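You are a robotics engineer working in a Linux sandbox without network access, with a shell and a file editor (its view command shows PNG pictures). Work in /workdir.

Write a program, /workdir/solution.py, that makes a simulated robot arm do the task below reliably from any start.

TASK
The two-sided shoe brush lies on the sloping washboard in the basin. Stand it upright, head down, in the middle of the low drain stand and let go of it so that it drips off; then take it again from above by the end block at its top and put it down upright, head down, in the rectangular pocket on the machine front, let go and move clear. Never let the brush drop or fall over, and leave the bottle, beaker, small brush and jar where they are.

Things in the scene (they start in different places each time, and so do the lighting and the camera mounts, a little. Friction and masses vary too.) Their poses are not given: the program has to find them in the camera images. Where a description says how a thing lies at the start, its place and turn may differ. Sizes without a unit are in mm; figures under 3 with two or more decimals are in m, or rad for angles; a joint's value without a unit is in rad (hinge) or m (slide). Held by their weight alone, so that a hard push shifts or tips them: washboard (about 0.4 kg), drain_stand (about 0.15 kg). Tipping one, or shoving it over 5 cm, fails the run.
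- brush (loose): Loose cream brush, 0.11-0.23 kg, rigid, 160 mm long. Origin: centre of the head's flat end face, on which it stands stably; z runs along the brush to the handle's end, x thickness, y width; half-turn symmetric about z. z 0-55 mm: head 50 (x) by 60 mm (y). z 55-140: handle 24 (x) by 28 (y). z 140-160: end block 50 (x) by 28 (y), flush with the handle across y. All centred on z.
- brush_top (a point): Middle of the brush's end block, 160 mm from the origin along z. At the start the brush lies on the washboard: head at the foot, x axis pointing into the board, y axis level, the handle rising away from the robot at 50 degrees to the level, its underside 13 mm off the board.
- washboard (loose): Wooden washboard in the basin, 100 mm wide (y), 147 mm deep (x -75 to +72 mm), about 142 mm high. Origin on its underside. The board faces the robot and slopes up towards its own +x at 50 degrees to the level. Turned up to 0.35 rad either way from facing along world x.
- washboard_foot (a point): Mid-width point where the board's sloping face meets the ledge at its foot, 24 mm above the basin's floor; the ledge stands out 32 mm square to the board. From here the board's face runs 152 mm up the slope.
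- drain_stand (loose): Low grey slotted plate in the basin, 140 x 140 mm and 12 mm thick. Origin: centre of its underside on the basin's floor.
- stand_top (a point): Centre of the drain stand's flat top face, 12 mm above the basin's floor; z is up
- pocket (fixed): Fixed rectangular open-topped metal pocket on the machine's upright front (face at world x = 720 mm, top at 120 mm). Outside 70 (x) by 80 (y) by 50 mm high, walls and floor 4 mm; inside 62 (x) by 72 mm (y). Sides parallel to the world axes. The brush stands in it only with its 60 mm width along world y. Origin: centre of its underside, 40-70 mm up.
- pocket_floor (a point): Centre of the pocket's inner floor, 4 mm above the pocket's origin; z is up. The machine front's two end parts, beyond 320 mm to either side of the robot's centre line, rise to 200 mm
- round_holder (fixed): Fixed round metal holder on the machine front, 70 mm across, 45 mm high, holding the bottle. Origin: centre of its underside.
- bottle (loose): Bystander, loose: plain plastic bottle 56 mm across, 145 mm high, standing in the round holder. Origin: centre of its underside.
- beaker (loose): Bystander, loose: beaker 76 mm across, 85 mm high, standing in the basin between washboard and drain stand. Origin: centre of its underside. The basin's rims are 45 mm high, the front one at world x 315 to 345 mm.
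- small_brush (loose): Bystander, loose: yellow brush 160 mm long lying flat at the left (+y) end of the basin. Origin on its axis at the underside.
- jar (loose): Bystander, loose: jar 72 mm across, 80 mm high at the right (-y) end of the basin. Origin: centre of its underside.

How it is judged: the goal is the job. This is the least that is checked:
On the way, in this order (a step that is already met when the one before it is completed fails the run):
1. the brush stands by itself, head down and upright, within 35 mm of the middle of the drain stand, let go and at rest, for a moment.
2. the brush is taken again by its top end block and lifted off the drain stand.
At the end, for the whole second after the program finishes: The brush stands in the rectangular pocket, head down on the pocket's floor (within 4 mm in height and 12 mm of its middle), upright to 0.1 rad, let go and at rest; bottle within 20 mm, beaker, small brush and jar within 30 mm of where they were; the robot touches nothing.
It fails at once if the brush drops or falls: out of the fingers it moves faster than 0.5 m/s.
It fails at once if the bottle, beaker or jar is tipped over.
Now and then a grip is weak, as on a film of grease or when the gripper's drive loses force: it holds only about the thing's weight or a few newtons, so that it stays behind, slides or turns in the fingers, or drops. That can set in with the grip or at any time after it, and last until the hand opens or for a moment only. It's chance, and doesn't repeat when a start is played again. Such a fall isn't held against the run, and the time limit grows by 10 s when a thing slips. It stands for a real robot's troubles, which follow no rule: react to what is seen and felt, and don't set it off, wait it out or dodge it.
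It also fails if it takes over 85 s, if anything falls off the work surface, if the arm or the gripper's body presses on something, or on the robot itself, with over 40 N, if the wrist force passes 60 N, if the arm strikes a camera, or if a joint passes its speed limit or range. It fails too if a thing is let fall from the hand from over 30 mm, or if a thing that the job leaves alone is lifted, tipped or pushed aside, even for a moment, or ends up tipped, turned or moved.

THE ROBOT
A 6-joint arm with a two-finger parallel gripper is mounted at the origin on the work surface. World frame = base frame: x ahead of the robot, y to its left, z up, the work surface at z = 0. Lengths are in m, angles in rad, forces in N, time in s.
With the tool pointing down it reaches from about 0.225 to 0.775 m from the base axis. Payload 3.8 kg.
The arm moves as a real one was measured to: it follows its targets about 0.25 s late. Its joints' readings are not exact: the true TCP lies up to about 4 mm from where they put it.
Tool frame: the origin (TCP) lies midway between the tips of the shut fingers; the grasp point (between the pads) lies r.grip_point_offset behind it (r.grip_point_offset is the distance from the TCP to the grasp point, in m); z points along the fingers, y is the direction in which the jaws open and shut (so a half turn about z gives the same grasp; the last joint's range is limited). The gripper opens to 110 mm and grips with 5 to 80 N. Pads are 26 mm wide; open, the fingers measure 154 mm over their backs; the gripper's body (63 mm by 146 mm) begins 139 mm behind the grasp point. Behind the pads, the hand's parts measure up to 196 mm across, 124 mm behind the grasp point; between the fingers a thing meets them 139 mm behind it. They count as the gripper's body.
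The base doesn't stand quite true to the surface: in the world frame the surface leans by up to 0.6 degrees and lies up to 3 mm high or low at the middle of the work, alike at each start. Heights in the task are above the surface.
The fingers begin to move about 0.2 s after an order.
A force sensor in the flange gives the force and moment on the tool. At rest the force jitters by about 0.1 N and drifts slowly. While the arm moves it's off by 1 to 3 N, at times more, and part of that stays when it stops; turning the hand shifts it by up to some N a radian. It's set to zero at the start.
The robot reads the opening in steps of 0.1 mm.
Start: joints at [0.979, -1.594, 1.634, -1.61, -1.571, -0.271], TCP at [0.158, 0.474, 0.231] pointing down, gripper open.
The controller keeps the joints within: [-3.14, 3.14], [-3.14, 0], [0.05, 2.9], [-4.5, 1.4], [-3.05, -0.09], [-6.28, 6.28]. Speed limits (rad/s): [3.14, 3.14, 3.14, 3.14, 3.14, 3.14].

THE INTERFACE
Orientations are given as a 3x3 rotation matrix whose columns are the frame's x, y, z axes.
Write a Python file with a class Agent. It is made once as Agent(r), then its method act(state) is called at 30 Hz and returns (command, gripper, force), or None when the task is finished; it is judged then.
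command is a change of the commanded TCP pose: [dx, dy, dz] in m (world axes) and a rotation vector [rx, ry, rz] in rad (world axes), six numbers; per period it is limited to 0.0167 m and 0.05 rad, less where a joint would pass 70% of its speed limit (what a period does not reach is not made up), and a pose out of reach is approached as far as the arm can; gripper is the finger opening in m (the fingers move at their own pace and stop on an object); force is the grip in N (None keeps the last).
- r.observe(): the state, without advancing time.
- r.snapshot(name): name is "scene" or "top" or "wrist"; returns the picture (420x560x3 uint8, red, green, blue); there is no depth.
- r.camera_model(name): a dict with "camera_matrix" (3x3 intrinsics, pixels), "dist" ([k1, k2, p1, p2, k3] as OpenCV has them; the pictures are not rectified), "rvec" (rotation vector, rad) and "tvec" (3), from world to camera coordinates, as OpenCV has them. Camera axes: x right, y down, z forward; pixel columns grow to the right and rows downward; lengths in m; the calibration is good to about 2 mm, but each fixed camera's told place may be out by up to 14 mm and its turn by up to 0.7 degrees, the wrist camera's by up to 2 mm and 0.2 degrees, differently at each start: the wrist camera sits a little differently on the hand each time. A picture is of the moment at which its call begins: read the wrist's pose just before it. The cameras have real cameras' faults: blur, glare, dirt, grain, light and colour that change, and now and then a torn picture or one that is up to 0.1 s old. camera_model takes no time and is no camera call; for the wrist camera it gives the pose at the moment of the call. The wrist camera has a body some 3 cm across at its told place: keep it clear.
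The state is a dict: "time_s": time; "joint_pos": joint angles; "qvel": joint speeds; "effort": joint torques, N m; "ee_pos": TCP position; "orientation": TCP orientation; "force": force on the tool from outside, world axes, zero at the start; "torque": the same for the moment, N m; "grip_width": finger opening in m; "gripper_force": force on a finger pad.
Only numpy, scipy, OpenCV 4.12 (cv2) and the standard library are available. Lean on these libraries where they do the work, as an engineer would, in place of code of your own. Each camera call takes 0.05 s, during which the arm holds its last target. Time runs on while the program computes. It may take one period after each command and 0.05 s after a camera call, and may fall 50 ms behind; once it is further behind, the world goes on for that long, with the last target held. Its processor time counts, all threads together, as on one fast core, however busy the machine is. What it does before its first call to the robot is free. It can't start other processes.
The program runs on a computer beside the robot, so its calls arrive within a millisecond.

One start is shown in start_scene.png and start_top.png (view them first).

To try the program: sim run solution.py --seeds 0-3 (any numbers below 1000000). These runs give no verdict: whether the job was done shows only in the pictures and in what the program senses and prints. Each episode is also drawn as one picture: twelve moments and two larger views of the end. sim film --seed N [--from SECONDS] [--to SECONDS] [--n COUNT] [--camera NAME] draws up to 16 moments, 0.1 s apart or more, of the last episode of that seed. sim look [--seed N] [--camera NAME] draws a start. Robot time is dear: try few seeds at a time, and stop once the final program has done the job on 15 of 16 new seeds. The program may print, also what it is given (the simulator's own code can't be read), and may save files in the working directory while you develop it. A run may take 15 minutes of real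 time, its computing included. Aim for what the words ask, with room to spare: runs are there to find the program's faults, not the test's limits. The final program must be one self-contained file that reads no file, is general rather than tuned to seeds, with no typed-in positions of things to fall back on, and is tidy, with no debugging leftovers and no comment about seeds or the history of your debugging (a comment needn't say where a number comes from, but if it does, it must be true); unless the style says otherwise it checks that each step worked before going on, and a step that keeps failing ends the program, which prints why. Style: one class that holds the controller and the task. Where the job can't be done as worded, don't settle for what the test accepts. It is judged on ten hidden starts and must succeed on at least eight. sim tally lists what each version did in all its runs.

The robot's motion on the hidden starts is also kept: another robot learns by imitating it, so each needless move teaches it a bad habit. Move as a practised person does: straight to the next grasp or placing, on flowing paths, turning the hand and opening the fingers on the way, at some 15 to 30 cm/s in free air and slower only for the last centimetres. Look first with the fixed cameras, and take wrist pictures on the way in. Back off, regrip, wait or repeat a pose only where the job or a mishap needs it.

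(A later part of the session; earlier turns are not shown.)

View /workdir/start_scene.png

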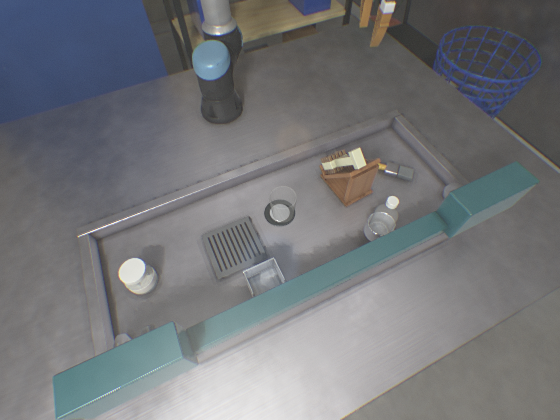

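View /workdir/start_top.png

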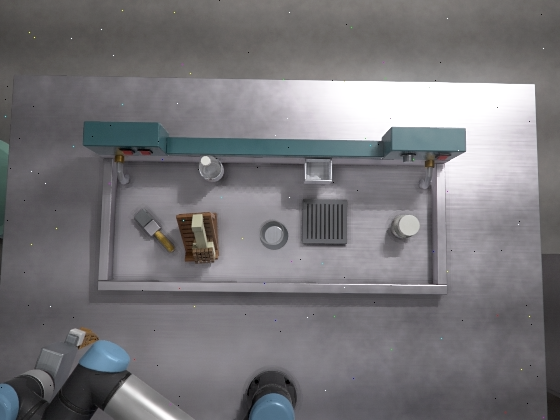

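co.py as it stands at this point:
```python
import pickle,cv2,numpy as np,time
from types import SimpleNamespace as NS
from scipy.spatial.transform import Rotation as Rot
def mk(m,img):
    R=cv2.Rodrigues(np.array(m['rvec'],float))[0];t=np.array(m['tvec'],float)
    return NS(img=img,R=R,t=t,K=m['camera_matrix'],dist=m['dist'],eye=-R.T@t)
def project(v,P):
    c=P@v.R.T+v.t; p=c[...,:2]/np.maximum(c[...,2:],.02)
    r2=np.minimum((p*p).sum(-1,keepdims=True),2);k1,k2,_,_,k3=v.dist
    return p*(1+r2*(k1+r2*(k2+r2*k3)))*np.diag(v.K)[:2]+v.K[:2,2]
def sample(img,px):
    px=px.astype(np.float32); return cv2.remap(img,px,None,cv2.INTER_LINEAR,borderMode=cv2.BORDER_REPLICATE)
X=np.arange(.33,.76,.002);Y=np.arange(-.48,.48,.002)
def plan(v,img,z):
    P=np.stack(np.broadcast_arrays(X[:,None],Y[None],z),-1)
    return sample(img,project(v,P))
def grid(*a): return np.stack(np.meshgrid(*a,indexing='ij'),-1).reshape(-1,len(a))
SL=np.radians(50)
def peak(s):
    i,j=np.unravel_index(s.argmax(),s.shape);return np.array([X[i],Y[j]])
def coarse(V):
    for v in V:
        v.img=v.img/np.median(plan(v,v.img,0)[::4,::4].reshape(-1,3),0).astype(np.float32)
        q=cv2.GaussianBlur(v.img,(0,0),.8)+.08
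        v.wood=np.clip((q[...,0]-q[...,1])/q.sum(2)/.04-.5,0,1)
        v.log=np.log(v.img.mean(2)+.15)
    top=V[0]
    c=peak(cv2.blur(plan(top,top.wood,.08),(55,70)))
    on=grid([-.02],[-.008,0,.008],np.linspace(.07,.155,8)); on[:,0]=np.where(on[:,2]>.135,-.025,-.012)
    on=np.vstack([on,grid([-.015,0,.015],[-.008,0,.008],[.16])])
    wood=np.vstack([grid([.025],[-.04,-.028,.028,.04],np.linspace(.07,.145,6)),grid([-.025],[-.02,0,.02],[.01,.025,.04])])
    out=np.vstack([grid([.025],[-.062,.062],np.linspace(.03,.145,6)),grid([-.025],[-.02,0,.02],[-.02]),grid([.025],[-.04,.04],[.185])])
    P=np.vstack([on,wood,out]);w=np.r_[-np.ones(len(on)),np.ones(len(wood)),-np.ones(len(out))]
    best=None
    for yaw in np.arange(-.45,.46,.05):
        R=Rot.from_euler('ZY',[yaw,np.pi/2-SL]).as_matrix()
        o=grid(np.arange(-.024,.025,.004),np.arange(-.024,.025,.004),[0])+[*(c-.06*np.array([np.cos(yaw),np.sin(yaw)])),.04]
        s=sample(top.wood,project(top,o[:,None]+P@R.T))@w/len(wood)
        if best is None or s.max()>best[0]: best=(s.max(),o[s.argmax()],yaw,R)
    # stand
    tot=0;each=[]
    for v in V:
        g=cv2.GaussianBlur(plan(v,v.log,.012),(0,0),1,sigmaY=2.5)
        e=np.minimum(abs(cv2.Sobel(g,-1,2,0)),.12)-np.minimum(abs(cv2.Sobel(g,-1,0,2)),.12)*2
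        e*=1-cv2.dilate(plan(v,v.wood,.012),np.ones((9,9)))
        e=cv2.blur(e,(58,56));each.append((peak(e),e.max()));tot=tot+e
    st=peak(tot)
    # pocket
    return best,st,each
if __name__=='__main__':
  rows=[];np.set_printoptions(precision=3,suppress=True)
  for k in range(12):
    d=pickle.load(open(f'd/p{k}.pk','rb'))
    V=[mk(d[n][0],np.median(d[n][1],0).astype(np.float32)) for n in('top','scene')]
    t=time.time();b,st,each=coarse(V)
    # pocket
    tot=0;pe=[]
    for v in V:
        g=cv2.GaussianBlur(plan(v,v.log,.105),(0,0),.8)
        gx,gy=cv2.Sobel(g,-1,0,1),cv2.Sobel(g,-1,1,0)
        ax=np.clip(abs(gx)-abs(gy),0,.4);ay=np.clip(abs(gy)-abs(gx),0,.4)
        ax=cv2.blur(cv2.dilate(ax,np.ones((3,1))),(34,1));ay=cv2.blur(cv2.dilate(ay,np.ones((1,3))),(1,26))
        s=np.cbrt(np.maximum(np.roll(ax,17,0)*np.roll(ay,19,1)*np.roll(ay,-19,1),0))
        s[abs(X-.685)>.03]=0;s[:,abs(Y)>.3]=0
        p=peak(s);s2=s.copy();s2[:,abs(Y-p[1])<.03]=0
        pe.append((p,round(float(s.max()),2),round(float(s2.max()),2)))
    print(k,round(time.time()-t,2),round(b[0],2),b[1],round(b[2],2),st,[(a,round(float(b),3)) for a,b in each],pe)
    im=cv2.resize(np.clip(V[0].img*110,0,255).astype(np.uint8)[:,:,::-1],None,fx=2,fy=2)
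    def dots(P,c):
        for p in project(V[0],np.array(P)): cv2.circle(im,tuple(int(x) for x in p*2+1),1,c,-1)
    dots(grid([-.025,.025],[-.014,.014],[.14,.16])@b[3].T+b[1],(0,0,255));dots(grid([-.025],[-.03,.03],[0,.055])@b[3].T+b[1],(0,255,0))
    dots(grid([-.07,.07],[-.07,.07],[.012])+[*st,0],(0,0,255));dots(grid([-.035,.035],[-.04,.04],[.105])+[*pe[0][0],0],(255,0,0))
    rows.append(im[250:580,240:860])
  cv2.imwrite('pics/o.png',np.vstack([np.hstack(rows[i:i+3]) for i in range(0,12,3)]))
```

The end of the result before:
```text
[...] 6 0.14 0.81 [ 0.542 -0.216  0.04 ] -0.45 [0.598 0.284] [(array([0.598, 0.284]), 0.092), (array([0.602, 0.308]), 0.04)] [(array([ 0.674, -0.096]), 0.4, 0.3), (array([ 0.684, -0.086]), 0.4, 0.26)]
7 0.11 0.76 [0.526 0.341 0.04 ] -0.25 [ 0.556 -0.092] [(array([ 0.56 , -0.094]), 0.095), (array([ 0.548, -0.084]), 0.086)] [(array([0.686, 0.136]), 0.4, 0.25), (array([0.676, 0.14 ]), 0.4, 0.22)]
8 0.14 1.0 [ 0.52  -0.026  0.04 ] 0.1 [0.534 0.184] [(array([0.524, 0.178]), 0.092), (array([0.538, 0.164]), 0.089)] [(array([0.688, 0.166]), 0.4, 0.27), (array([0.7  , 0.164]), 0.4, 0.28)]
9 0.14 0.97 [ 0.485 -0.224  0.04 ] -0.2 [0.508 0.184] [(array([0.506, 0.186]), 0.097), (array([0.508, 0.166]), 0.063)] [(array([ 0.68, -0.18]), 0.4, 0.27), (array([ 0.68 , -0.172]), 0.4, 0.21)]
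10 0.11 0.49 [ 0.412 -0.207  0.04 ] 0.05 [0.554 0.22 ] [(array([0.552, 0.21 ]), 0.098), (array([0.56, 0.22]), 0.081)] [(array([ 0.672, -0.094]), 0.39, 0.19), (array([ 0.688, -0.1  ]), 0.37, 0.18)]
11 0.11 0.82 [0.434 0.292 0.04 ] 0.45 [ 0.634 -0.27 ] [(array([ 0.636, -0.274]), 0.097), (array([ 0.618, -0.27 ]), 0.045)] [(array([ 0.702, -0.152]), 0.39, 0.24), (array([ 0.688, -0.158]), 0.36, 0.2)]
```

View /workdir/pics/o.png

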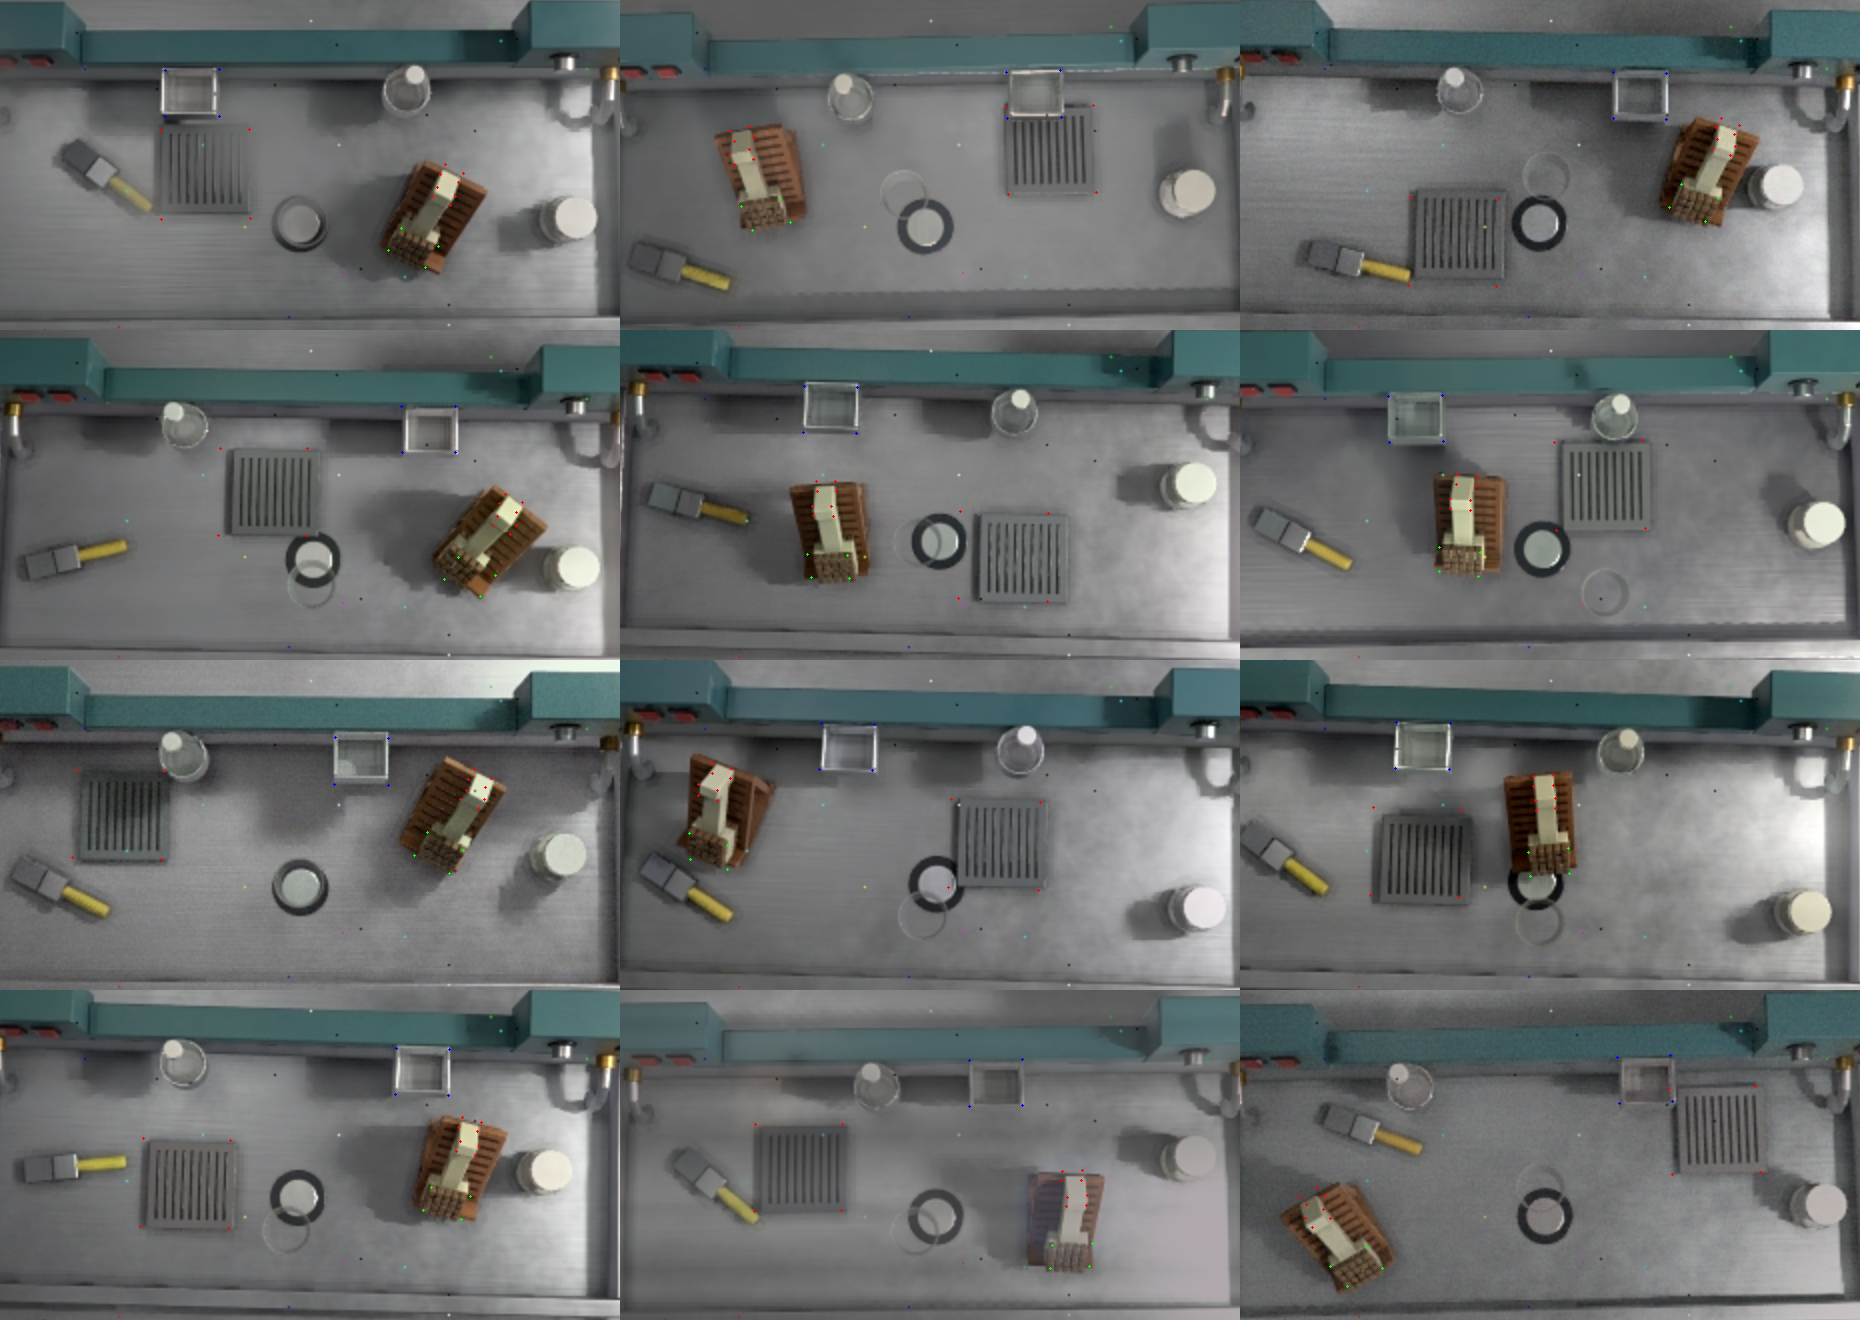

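```bash
cd /workdir; sed '/^if __name__/,$d' co.py > ex.py; cat >> ex.py <<'E'
class Agent:
    def __init__(s,r): s.r=r; s.g=s.run(); s.log=[]; s.pics=[]
    def act(s,st):
        s.st=st
        return next(s.g,None)
    def move(s,p,R,T,shots=0):
        p0,R0=s.p.copy(),s.R; rv=(R*R0.inv()).as_rotvec(); n=int(T*30)
        for i in range(1,n+1):
            u=i/n;u=u*u*(3-2*u)
            q=p0+(p-p0)*u;Q=Rot.from_rotvec(rv*u)*R0
            d=np.r_[q-s.p,(Q*s.R.inv()).as_rotvec()];s.p,s.R=q,Q
            s.log.append((s.st['time_s'],*s.p,*s.st['ee_pos'],*s.st['force']))
            if shots and i%shots==0: s.shot('mv')
            yield d,.07,None
    def shot(s,tag):
        st=s.r.observe();m=s.r.camera_model('wrist');s.pics.append((tag,st,m,s.r.snapshot('wrist')))
    def run(s):
        r=s.r;s.p=s.st['ee_pos'].copy();s.R=Rot.from_matrix(s.st['orientation'])
        V=[mk(r.camera_model(n),r.snapshot(n).astype(np.float32)) for n in('top','scene')]
        b,st,_=coarse(V)
        g=b[1]+b[3]@[0,0,.12];D=Rot.from_euler('Y',np.pi);R=Rot.from_euler('Z',b[2])*D
        yield from s.move(g+[0,0,.13],R,3,15)
        yield from s.move(s.p,R,.7);s.shot('hi')
        yield from s.move(g+[0,0,.06],R,1)
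        yield from s.move(s.p,R,.7);s.shot('lo')
        yield from s.move(g+[0,0,.15],R,1)
        R=Rot.from_euler('Y',-.7)*D
        yield from s.move(np.r_[st,.27],R,2.5)
        yield from s.move(s.p,R,.7);s.shot('stand')
        yield from s.move(np.r_[.685,np.sign(b[1][1])*.16,.29],D,2.5)
        yield from s.move(s.p,D,.7);s.shot('pocket')
        pickle.dump((b,st,s.pics,s.log),open('d/e%d.pk'%int(abs(b[1][1])*1e4),'wb'))
E
sim run ex.py --seeds 3-5; ls d; cat > v.py <<'E'
import pickle,glob,cv2,numpy as np
rows=[]
for f in sorted(glob.glob('d/e*.pk')):
    b,st,P,log=pickle.load(open(f,'rb'))
    rows.append(np.hstack([p[3][:,:,::-1] for p in P[-4:]]))
cv2.imwrite('pics/o.png',np.vstack(rows))
np.set_printoptions(precision=4,suppress=True,linewidth=150);print(np.array(log)[60:200:4])
for p in P[-4:]:
    R=cv2.Rodrigues(p[2]['rvec'])[0];T=p[1]['orientation'];print(T.T@(-R.T@p[2]['tvec']-p[1]['ee_pos']),(R@T).ravel(),p[1]['joint_pos'],p[1]['force'])
E
python3 v.py
```

View /workdir/pics/o.png

```text
seed 3: ran (14.77 s, 0.07 s of it while the program computed)
  peaks (forces smoothed over 0.04 s; joint_speed as a share of its limit): {'wrist_N': 0.8, 'joint_speed': 0.29}
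seed 4: ran (14.7 s)
  peaks (forces smoothed over 0.04 s; joint_speed as a share of its limit): {'wrist_N': 1.33, 'joint_speed': 0.36}
seed 5: ran (14.79 s, 0.09 s of it while the program computed)
  peaks (forces smoothed over 0.04 s; joint_speed as a share of its limit): {'wrist_N': 0.88, 'joint_speed': 0.25}
seed 3 drawn, picture: /workdir/pics/film_15_3.png
seed 4 drawn, picture: /workdir/pics/film_15_4.png
seed 5 drawn, picture: /workdir/pics/film_15_5.png
3 run
e1249.pk
e1560.pk
e2339.pk
p0.pk
p1.pk
p10.pk
p11.pk
p2.pk
p3.pk
p4.pk
p5.pk
p6.pk
p7.pk
p8.pk
p9.pk
[[ 2.3     0.434  -0.086   0.2544  0.3991 -0.0063  0.2518  0.9013  3.5123 -0.4447]
 [ 2.4333  0.4544 -0.1275  0.2561  0.4172 -0.0455  0.2534  0.1533  4.6711 -0.199 ]
 [ 2.5667  0.473  -0.1651  0.2577  0.4358 -0.0841  0.2553  0.1389  5.587  -0.6431]
 [ 2.7     0.4892 -0.198   0.259   0.4547 -0.1231  0.2571  1.1362  4.7983 -0.4686]
 [ 2.8833  0.5027 -0.2255  0.2602  0.4781 -0.1719  0.2589  0.865   5.363   0.2685]
 [ 3.0167  0.5132 -0.2467  0.2611  0.4906 -0.1985  0.2598  0.4055  5.9502 -0.2577]
 [ 3.15    0.5202 -0.2608  0.2617  0.5021 -0.2225  0.2607  1.5603  6.0696  0.4272]
 [ 3.2833  0.5233 -0.2672  0.2619  0.5116 -0.2424  0.2613  2.1121  5.9658  0.2815]
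 [ 3.4667  0.5234 -0.2675  0.2619  0.5197 -0.2595  0.2617  2.3219  5.7513 -0.4206]
 [ 3.6     0.5234 -0.2675  0.2619  0.522  -0.2645  0.2618  2.5674  6.1747 -0.0188]
 [ 3.7333  0.5234 -0.2675  0.2619  0.5229 -0.2664  0.2619  1.7259  6.0589  0.3037]
 [ 3.8667  0.5234 -0.2675  0.2619  0.5233 -0.2671  0.2619  1.619   6.3249  0.1385]
 [ 4.      0.5234 -0.2675  0.2619  0.5234 -0.2673  0.2619  1.6849  6.394  -0.1194]
 [ 4.1833  0.5234 -0.2675  0.261   0.5234 -0.2674  0.2619  1.4092  6.4888  0.3245]
 [ 4.3167  0.5234 -0.2675  0.2546  0.5234 -0.2675  0.2617  1.7114  6.1181  0.0328]
 [ 4.45    0.5234 -0.2675  0.2438  0.5234 -0.2675  0.2592  1.5234  6.0983  0.4645]
 [ 4.5833  0.5234 -0.2675  0.2304  0.5235 -0.2675  0.2528  1.6323  6.4123  0.3118]
 [ 4.7167  0.5234 -0.2675  0.2166  0.5236 -0.2676  0.2427  1.928   5.7725  0.1783]
 [ 4.85    0.5234 -0.2675  0.2042  0.5236 -0.2676  0.2304  2.1164  6.0067  1.1282]
 [ 4.9833  0.5234 -0.2675  0.1953  0.5236 -0.2676  0.2175  1.4865  5.8821  0.3066]
 [ 5.1167  0.5234 -0.2675  0.1919  0.5235 -0.2675  0.2061  1.7921  5.5631 -0.6453]
 [ 5.25    0.5234 -0.2675  0.1919  0.5235 -0.2675  0.1981  1.9254  5.7924 -0.1856]
 [ 5.3833  0.5234 -0.2675  0.1919  0.5234 -0.2675  0.1942  1.4957  6.2388  0.0608]
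 [ 5.5167  0.5234 -0.2675  0.1919  0.5234 -0.2674  0.1927  2.2169  6.1102  0.1864]
 [ 5.65    0.5234 -0.2675  0.1919  0.5234 -0.2674  0.1922  2.1639  6.0227 -0.0717]
 [ 5.7833  0.5234 -0.2675  0.1919  0.5234 -0.2674  0.192   1.9379  6.2109  0.1136]
 [ 5.9667  0.5234 -0.2675  0.1944  0.5234 -0.2674  0.192   1.9     5.9628  0.0486]
 [ 6.1     0.5234 -0.2675  0.2043  0.5234 -0.2674  0.1926  1.8103  6.2799 -0.4538]
 [ 6.2333  0.5234 -0.2675  0.2194  0.5234 -0.2674  0.197   1.9094  5.7011 -0.4896]
 [ 6.3667  0.5234 -0.2675  0.2369  0.5234 -0.2675  0.2065  1.0198  5.9259 -0.4064]
 [ 6.5     0.5234 -0.2675  0.2545  0.5236 -0.2676  0.2204  1.7386  6.1045 -0.6368]
 [ 6.6333  0.5234 -0.2675  0.2695  0.5237 -0.2677  0.2366  1.816   5.3705 -0.407 ]
 [ 6.7667  0.5234 -0.2675  0.2794  0.5237 -0.2677  0.2529  1.821   6.0453 -0.6887]
 [ 6.9     0.5235 -0.2673  0.2819  0.5237 -0.2677  0.2668  2.579   6.1619  0.2087]
 [ 7.0333  0.5243 -0.263   0.2818  0.5237 -0.2675  0.2757  1.5205  5.7647  0.1108]]
[-0.0768  0.0201 -0.222 ] [-0.0002 -1.      0.0003  0.9723 -0.0003 -0.2338  0.2338  0.0003  0.9723] [-0.7023 -1.3792  1.3205 -1.5121 -1.5708 -0.2525] [ 1.4174  6.5972 -0.1586]
[-0.0768  0.0201 -0.222 ] [-0.0002 -1.      0.0003  0.9723 -0.0003 -0.2338  0.2338  0.0003  0.9723] [-0.7024 -1.374   1.493  -1.6897 -1.5708 -0.2524] [1.6806 6.2453 0.3926]
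[-0.0768  0.0201 -0.222 ] [-0.0002 -1.      0.0003  0.9723 -0.0002 -0.2338  0.2338  0.0003  0.9723] [-0.1386 -1.8091  2.0908 -2.5477 -1.4817 -0.1062] [ 0.1811  4.4842 -2.5713]
[-0.0768  0.0201 -0.222 ] [-0.0002 -1.      0.0003  0.9723 -0.0002 -0.2338  0.2338  0.0003  0.9723] [-0.4211 -1.0503  0.7935 -1.3141 -1.5708 -0.4211] [0.3049 5.1627 0.3723]
```

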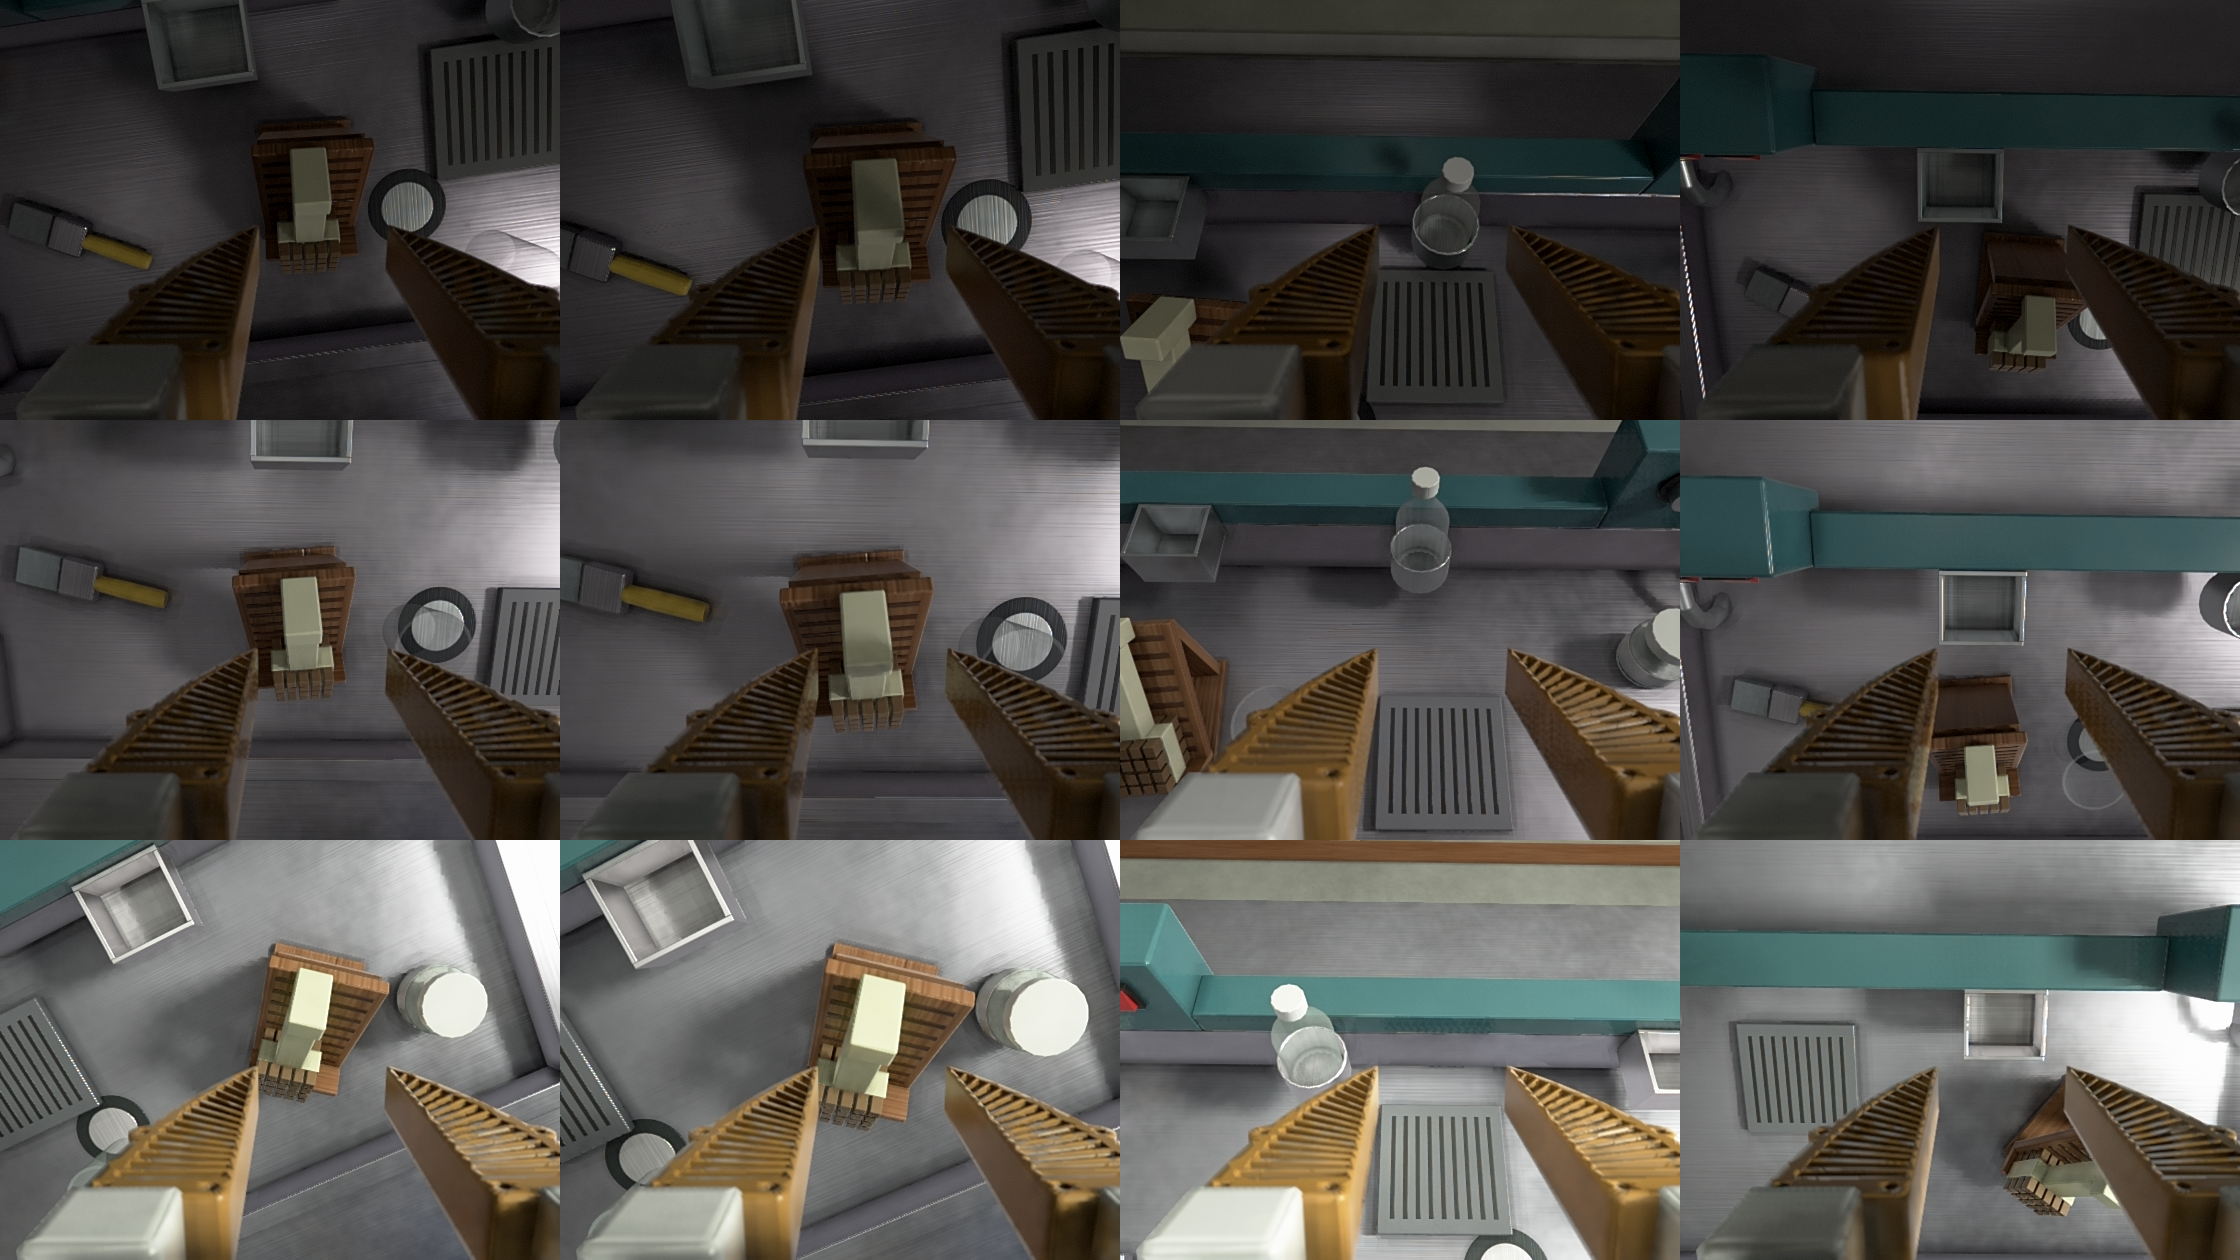

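```bash
cd /workdir; cat > v.py <<'E'
import pickle,glob,cv2,numpy as np
F=[pickle.load(open(f,'rb')) for f in sorted(glob.glob('d/e*.pk'))]
z=lambda im,x,y,g=1.5:cv2.convertScaleAbs(cv2.resize(im[y:y+200,x:x+140,::-1],None,fx=4,fy=4,interpolation=cv2.INTER_CUBIC),alpha=g)
a=np.hstack([z(F[1][2][-3][3],235,130),z(F[2][2][-3][3],230,110,1),z(F[1][2][-2][3],0,190),z(F[2][2][-1][3],270,130,1)])
b=np.hstack([p[3][:,:,::-1] for p in F[1][2][2:6]]);c=np.hstack([p[3][:,:,::-1] for p in F[2][2][2:6]])
cv2.imwrite('pics/o.png',np.vstack([a,b,c]))
E
python3 v.py
```

View /workdir/pics/o.png

View /workdir/pics/film_15_4.png

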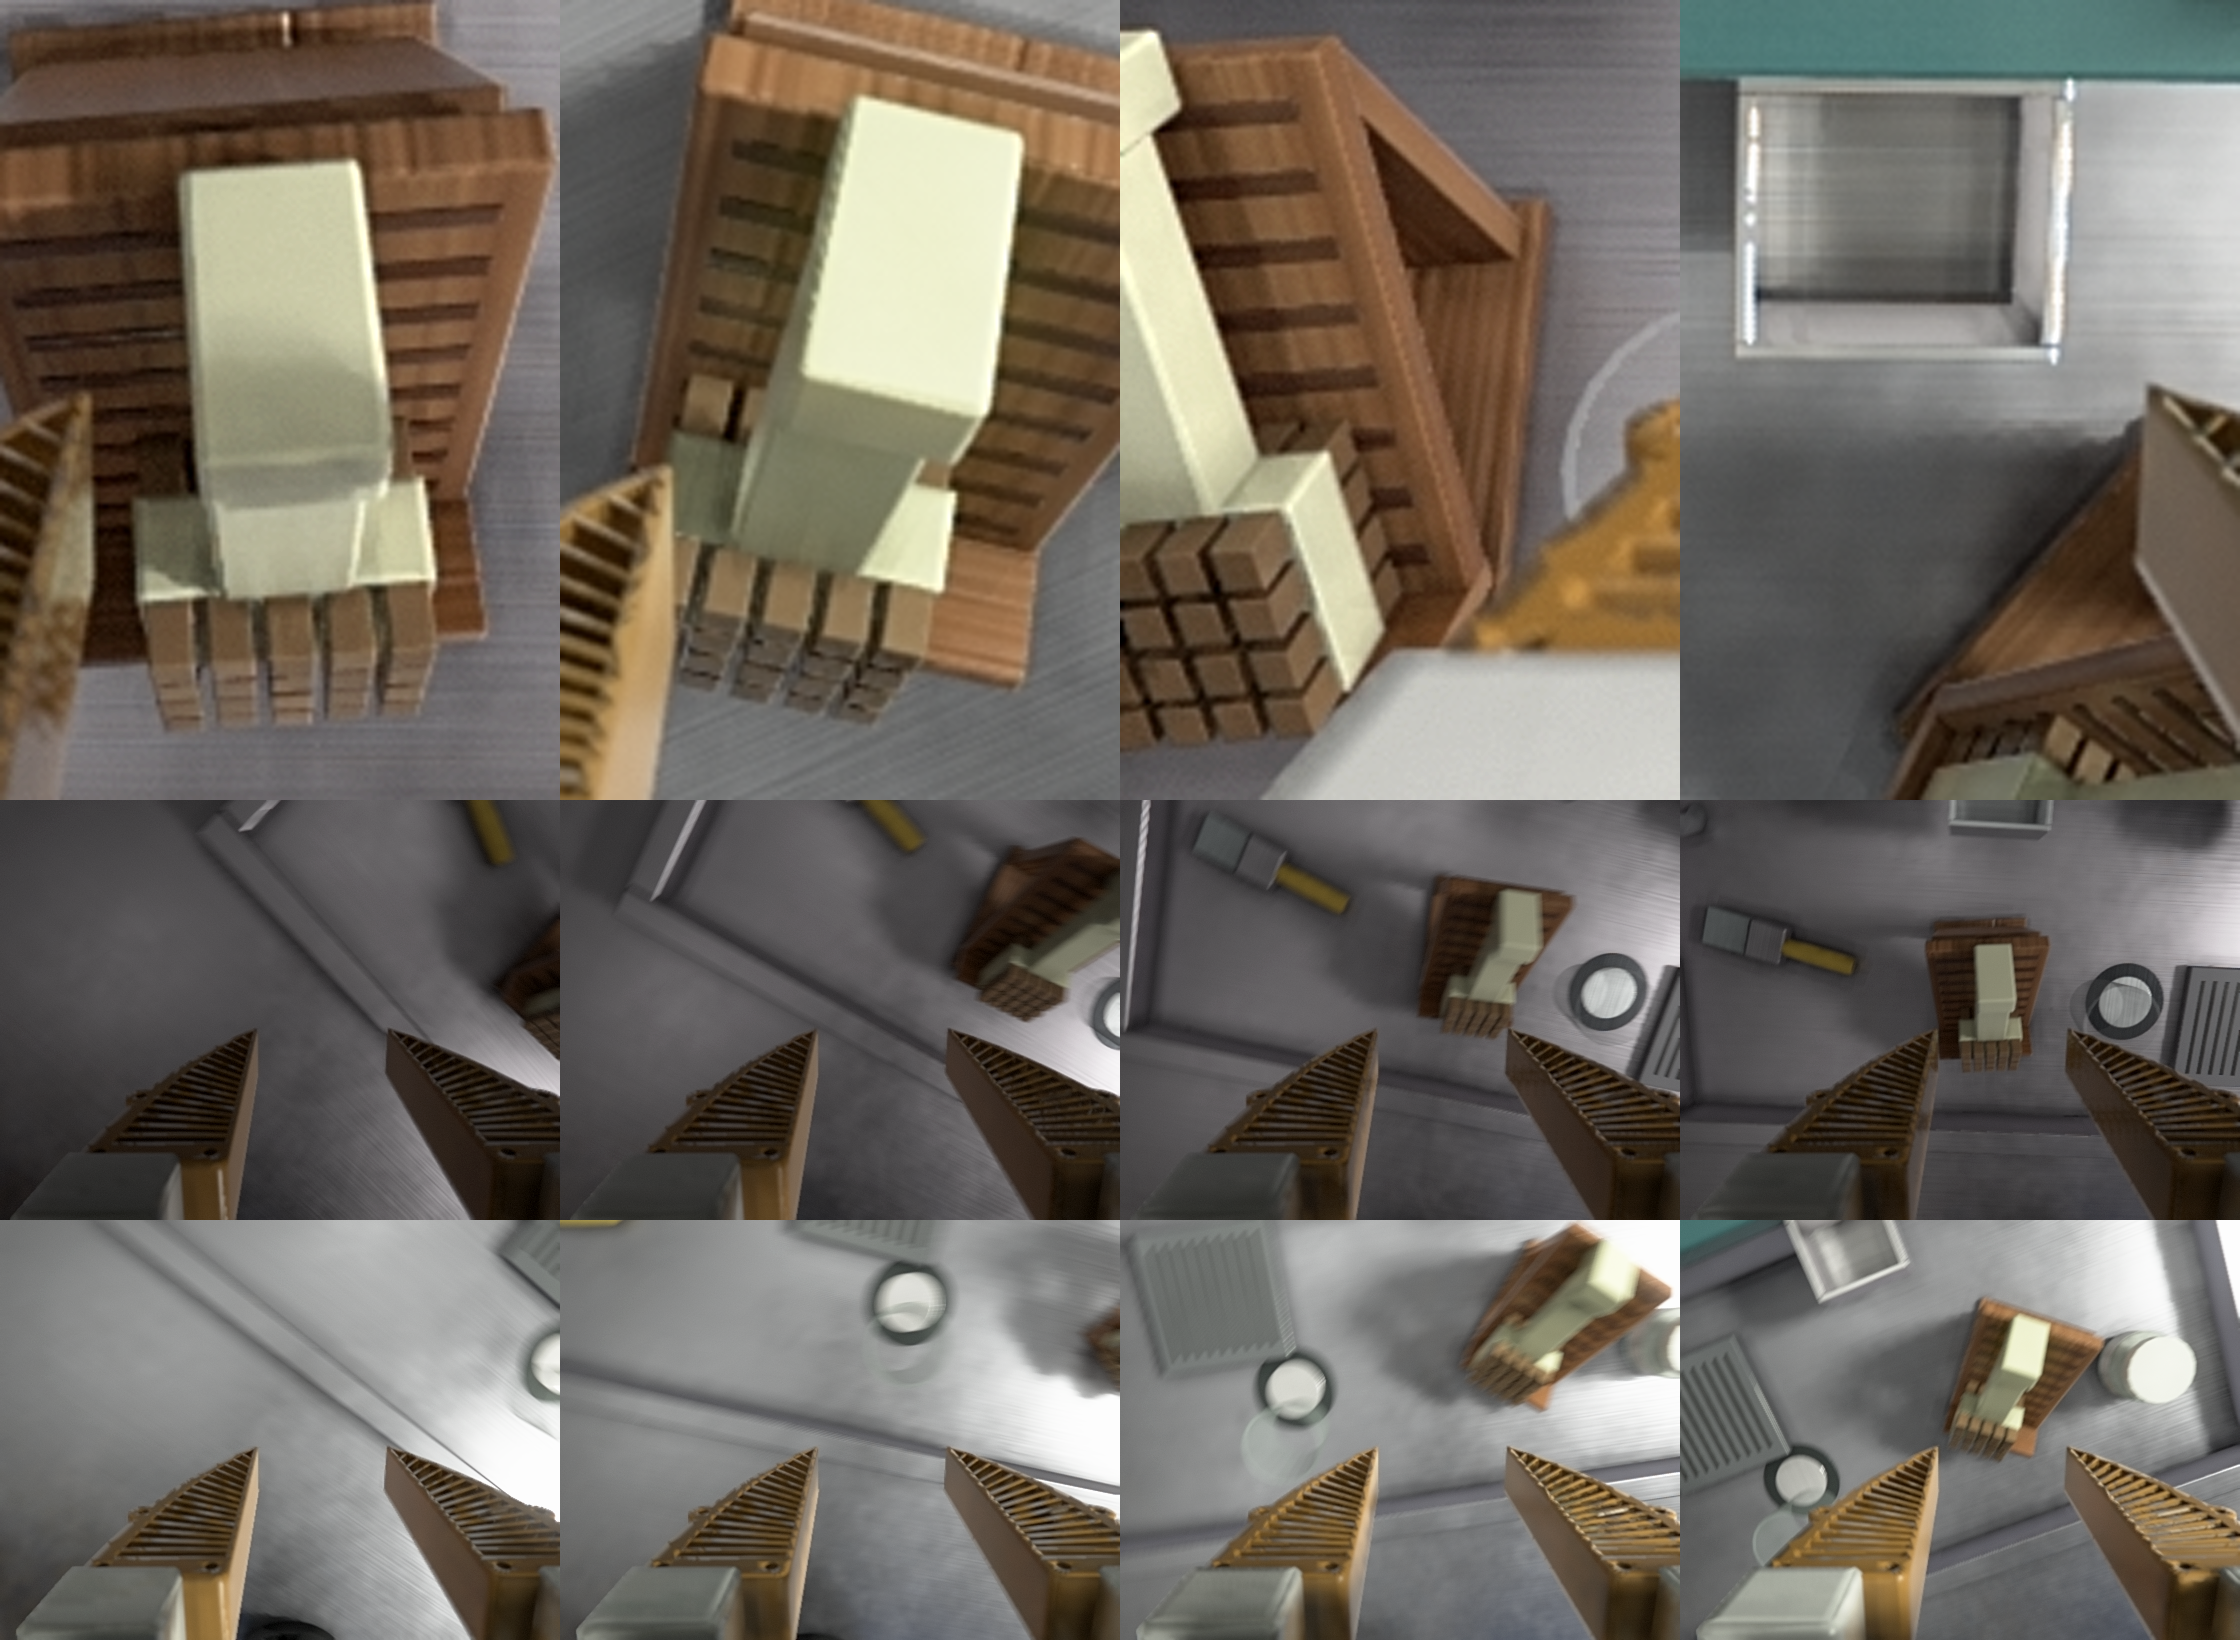

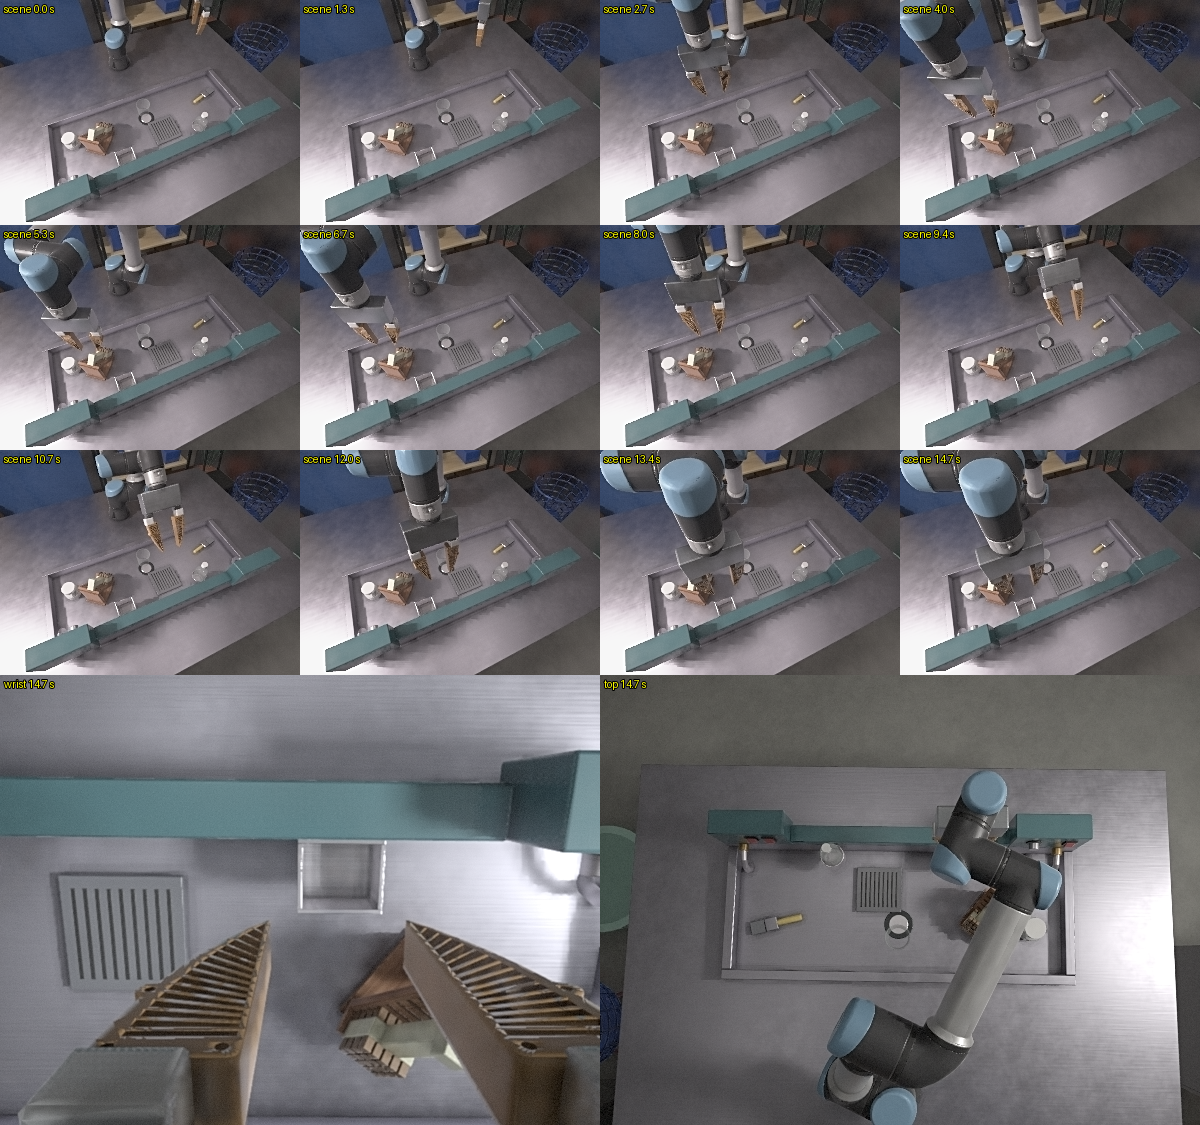

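```bash
cd /workdir; cat > v.py <<'E'
from co import *
import glob
b,st,P,log=pickle.load(open(sorted(glob.glob('d/e*.pk'))[2],'rb'))
o=[]
for p in P[-2:]:
    v=mk(p[2],p[3]);a=np.arange(.1,-.1,-.00025)
    G=np.stack(np.broadcast_arrays(st[0]+a[:,None],st[1]+a[None],.012),-1)
    o.append(sample(v.img,project(v,G))[:,:,::-1])
cv2.imwrite('pics/o.png',np.hstack(o));print(st)
E
python3 v.py
```

View /workdir/pics/o.png

```text
[0.588 0.084]
```

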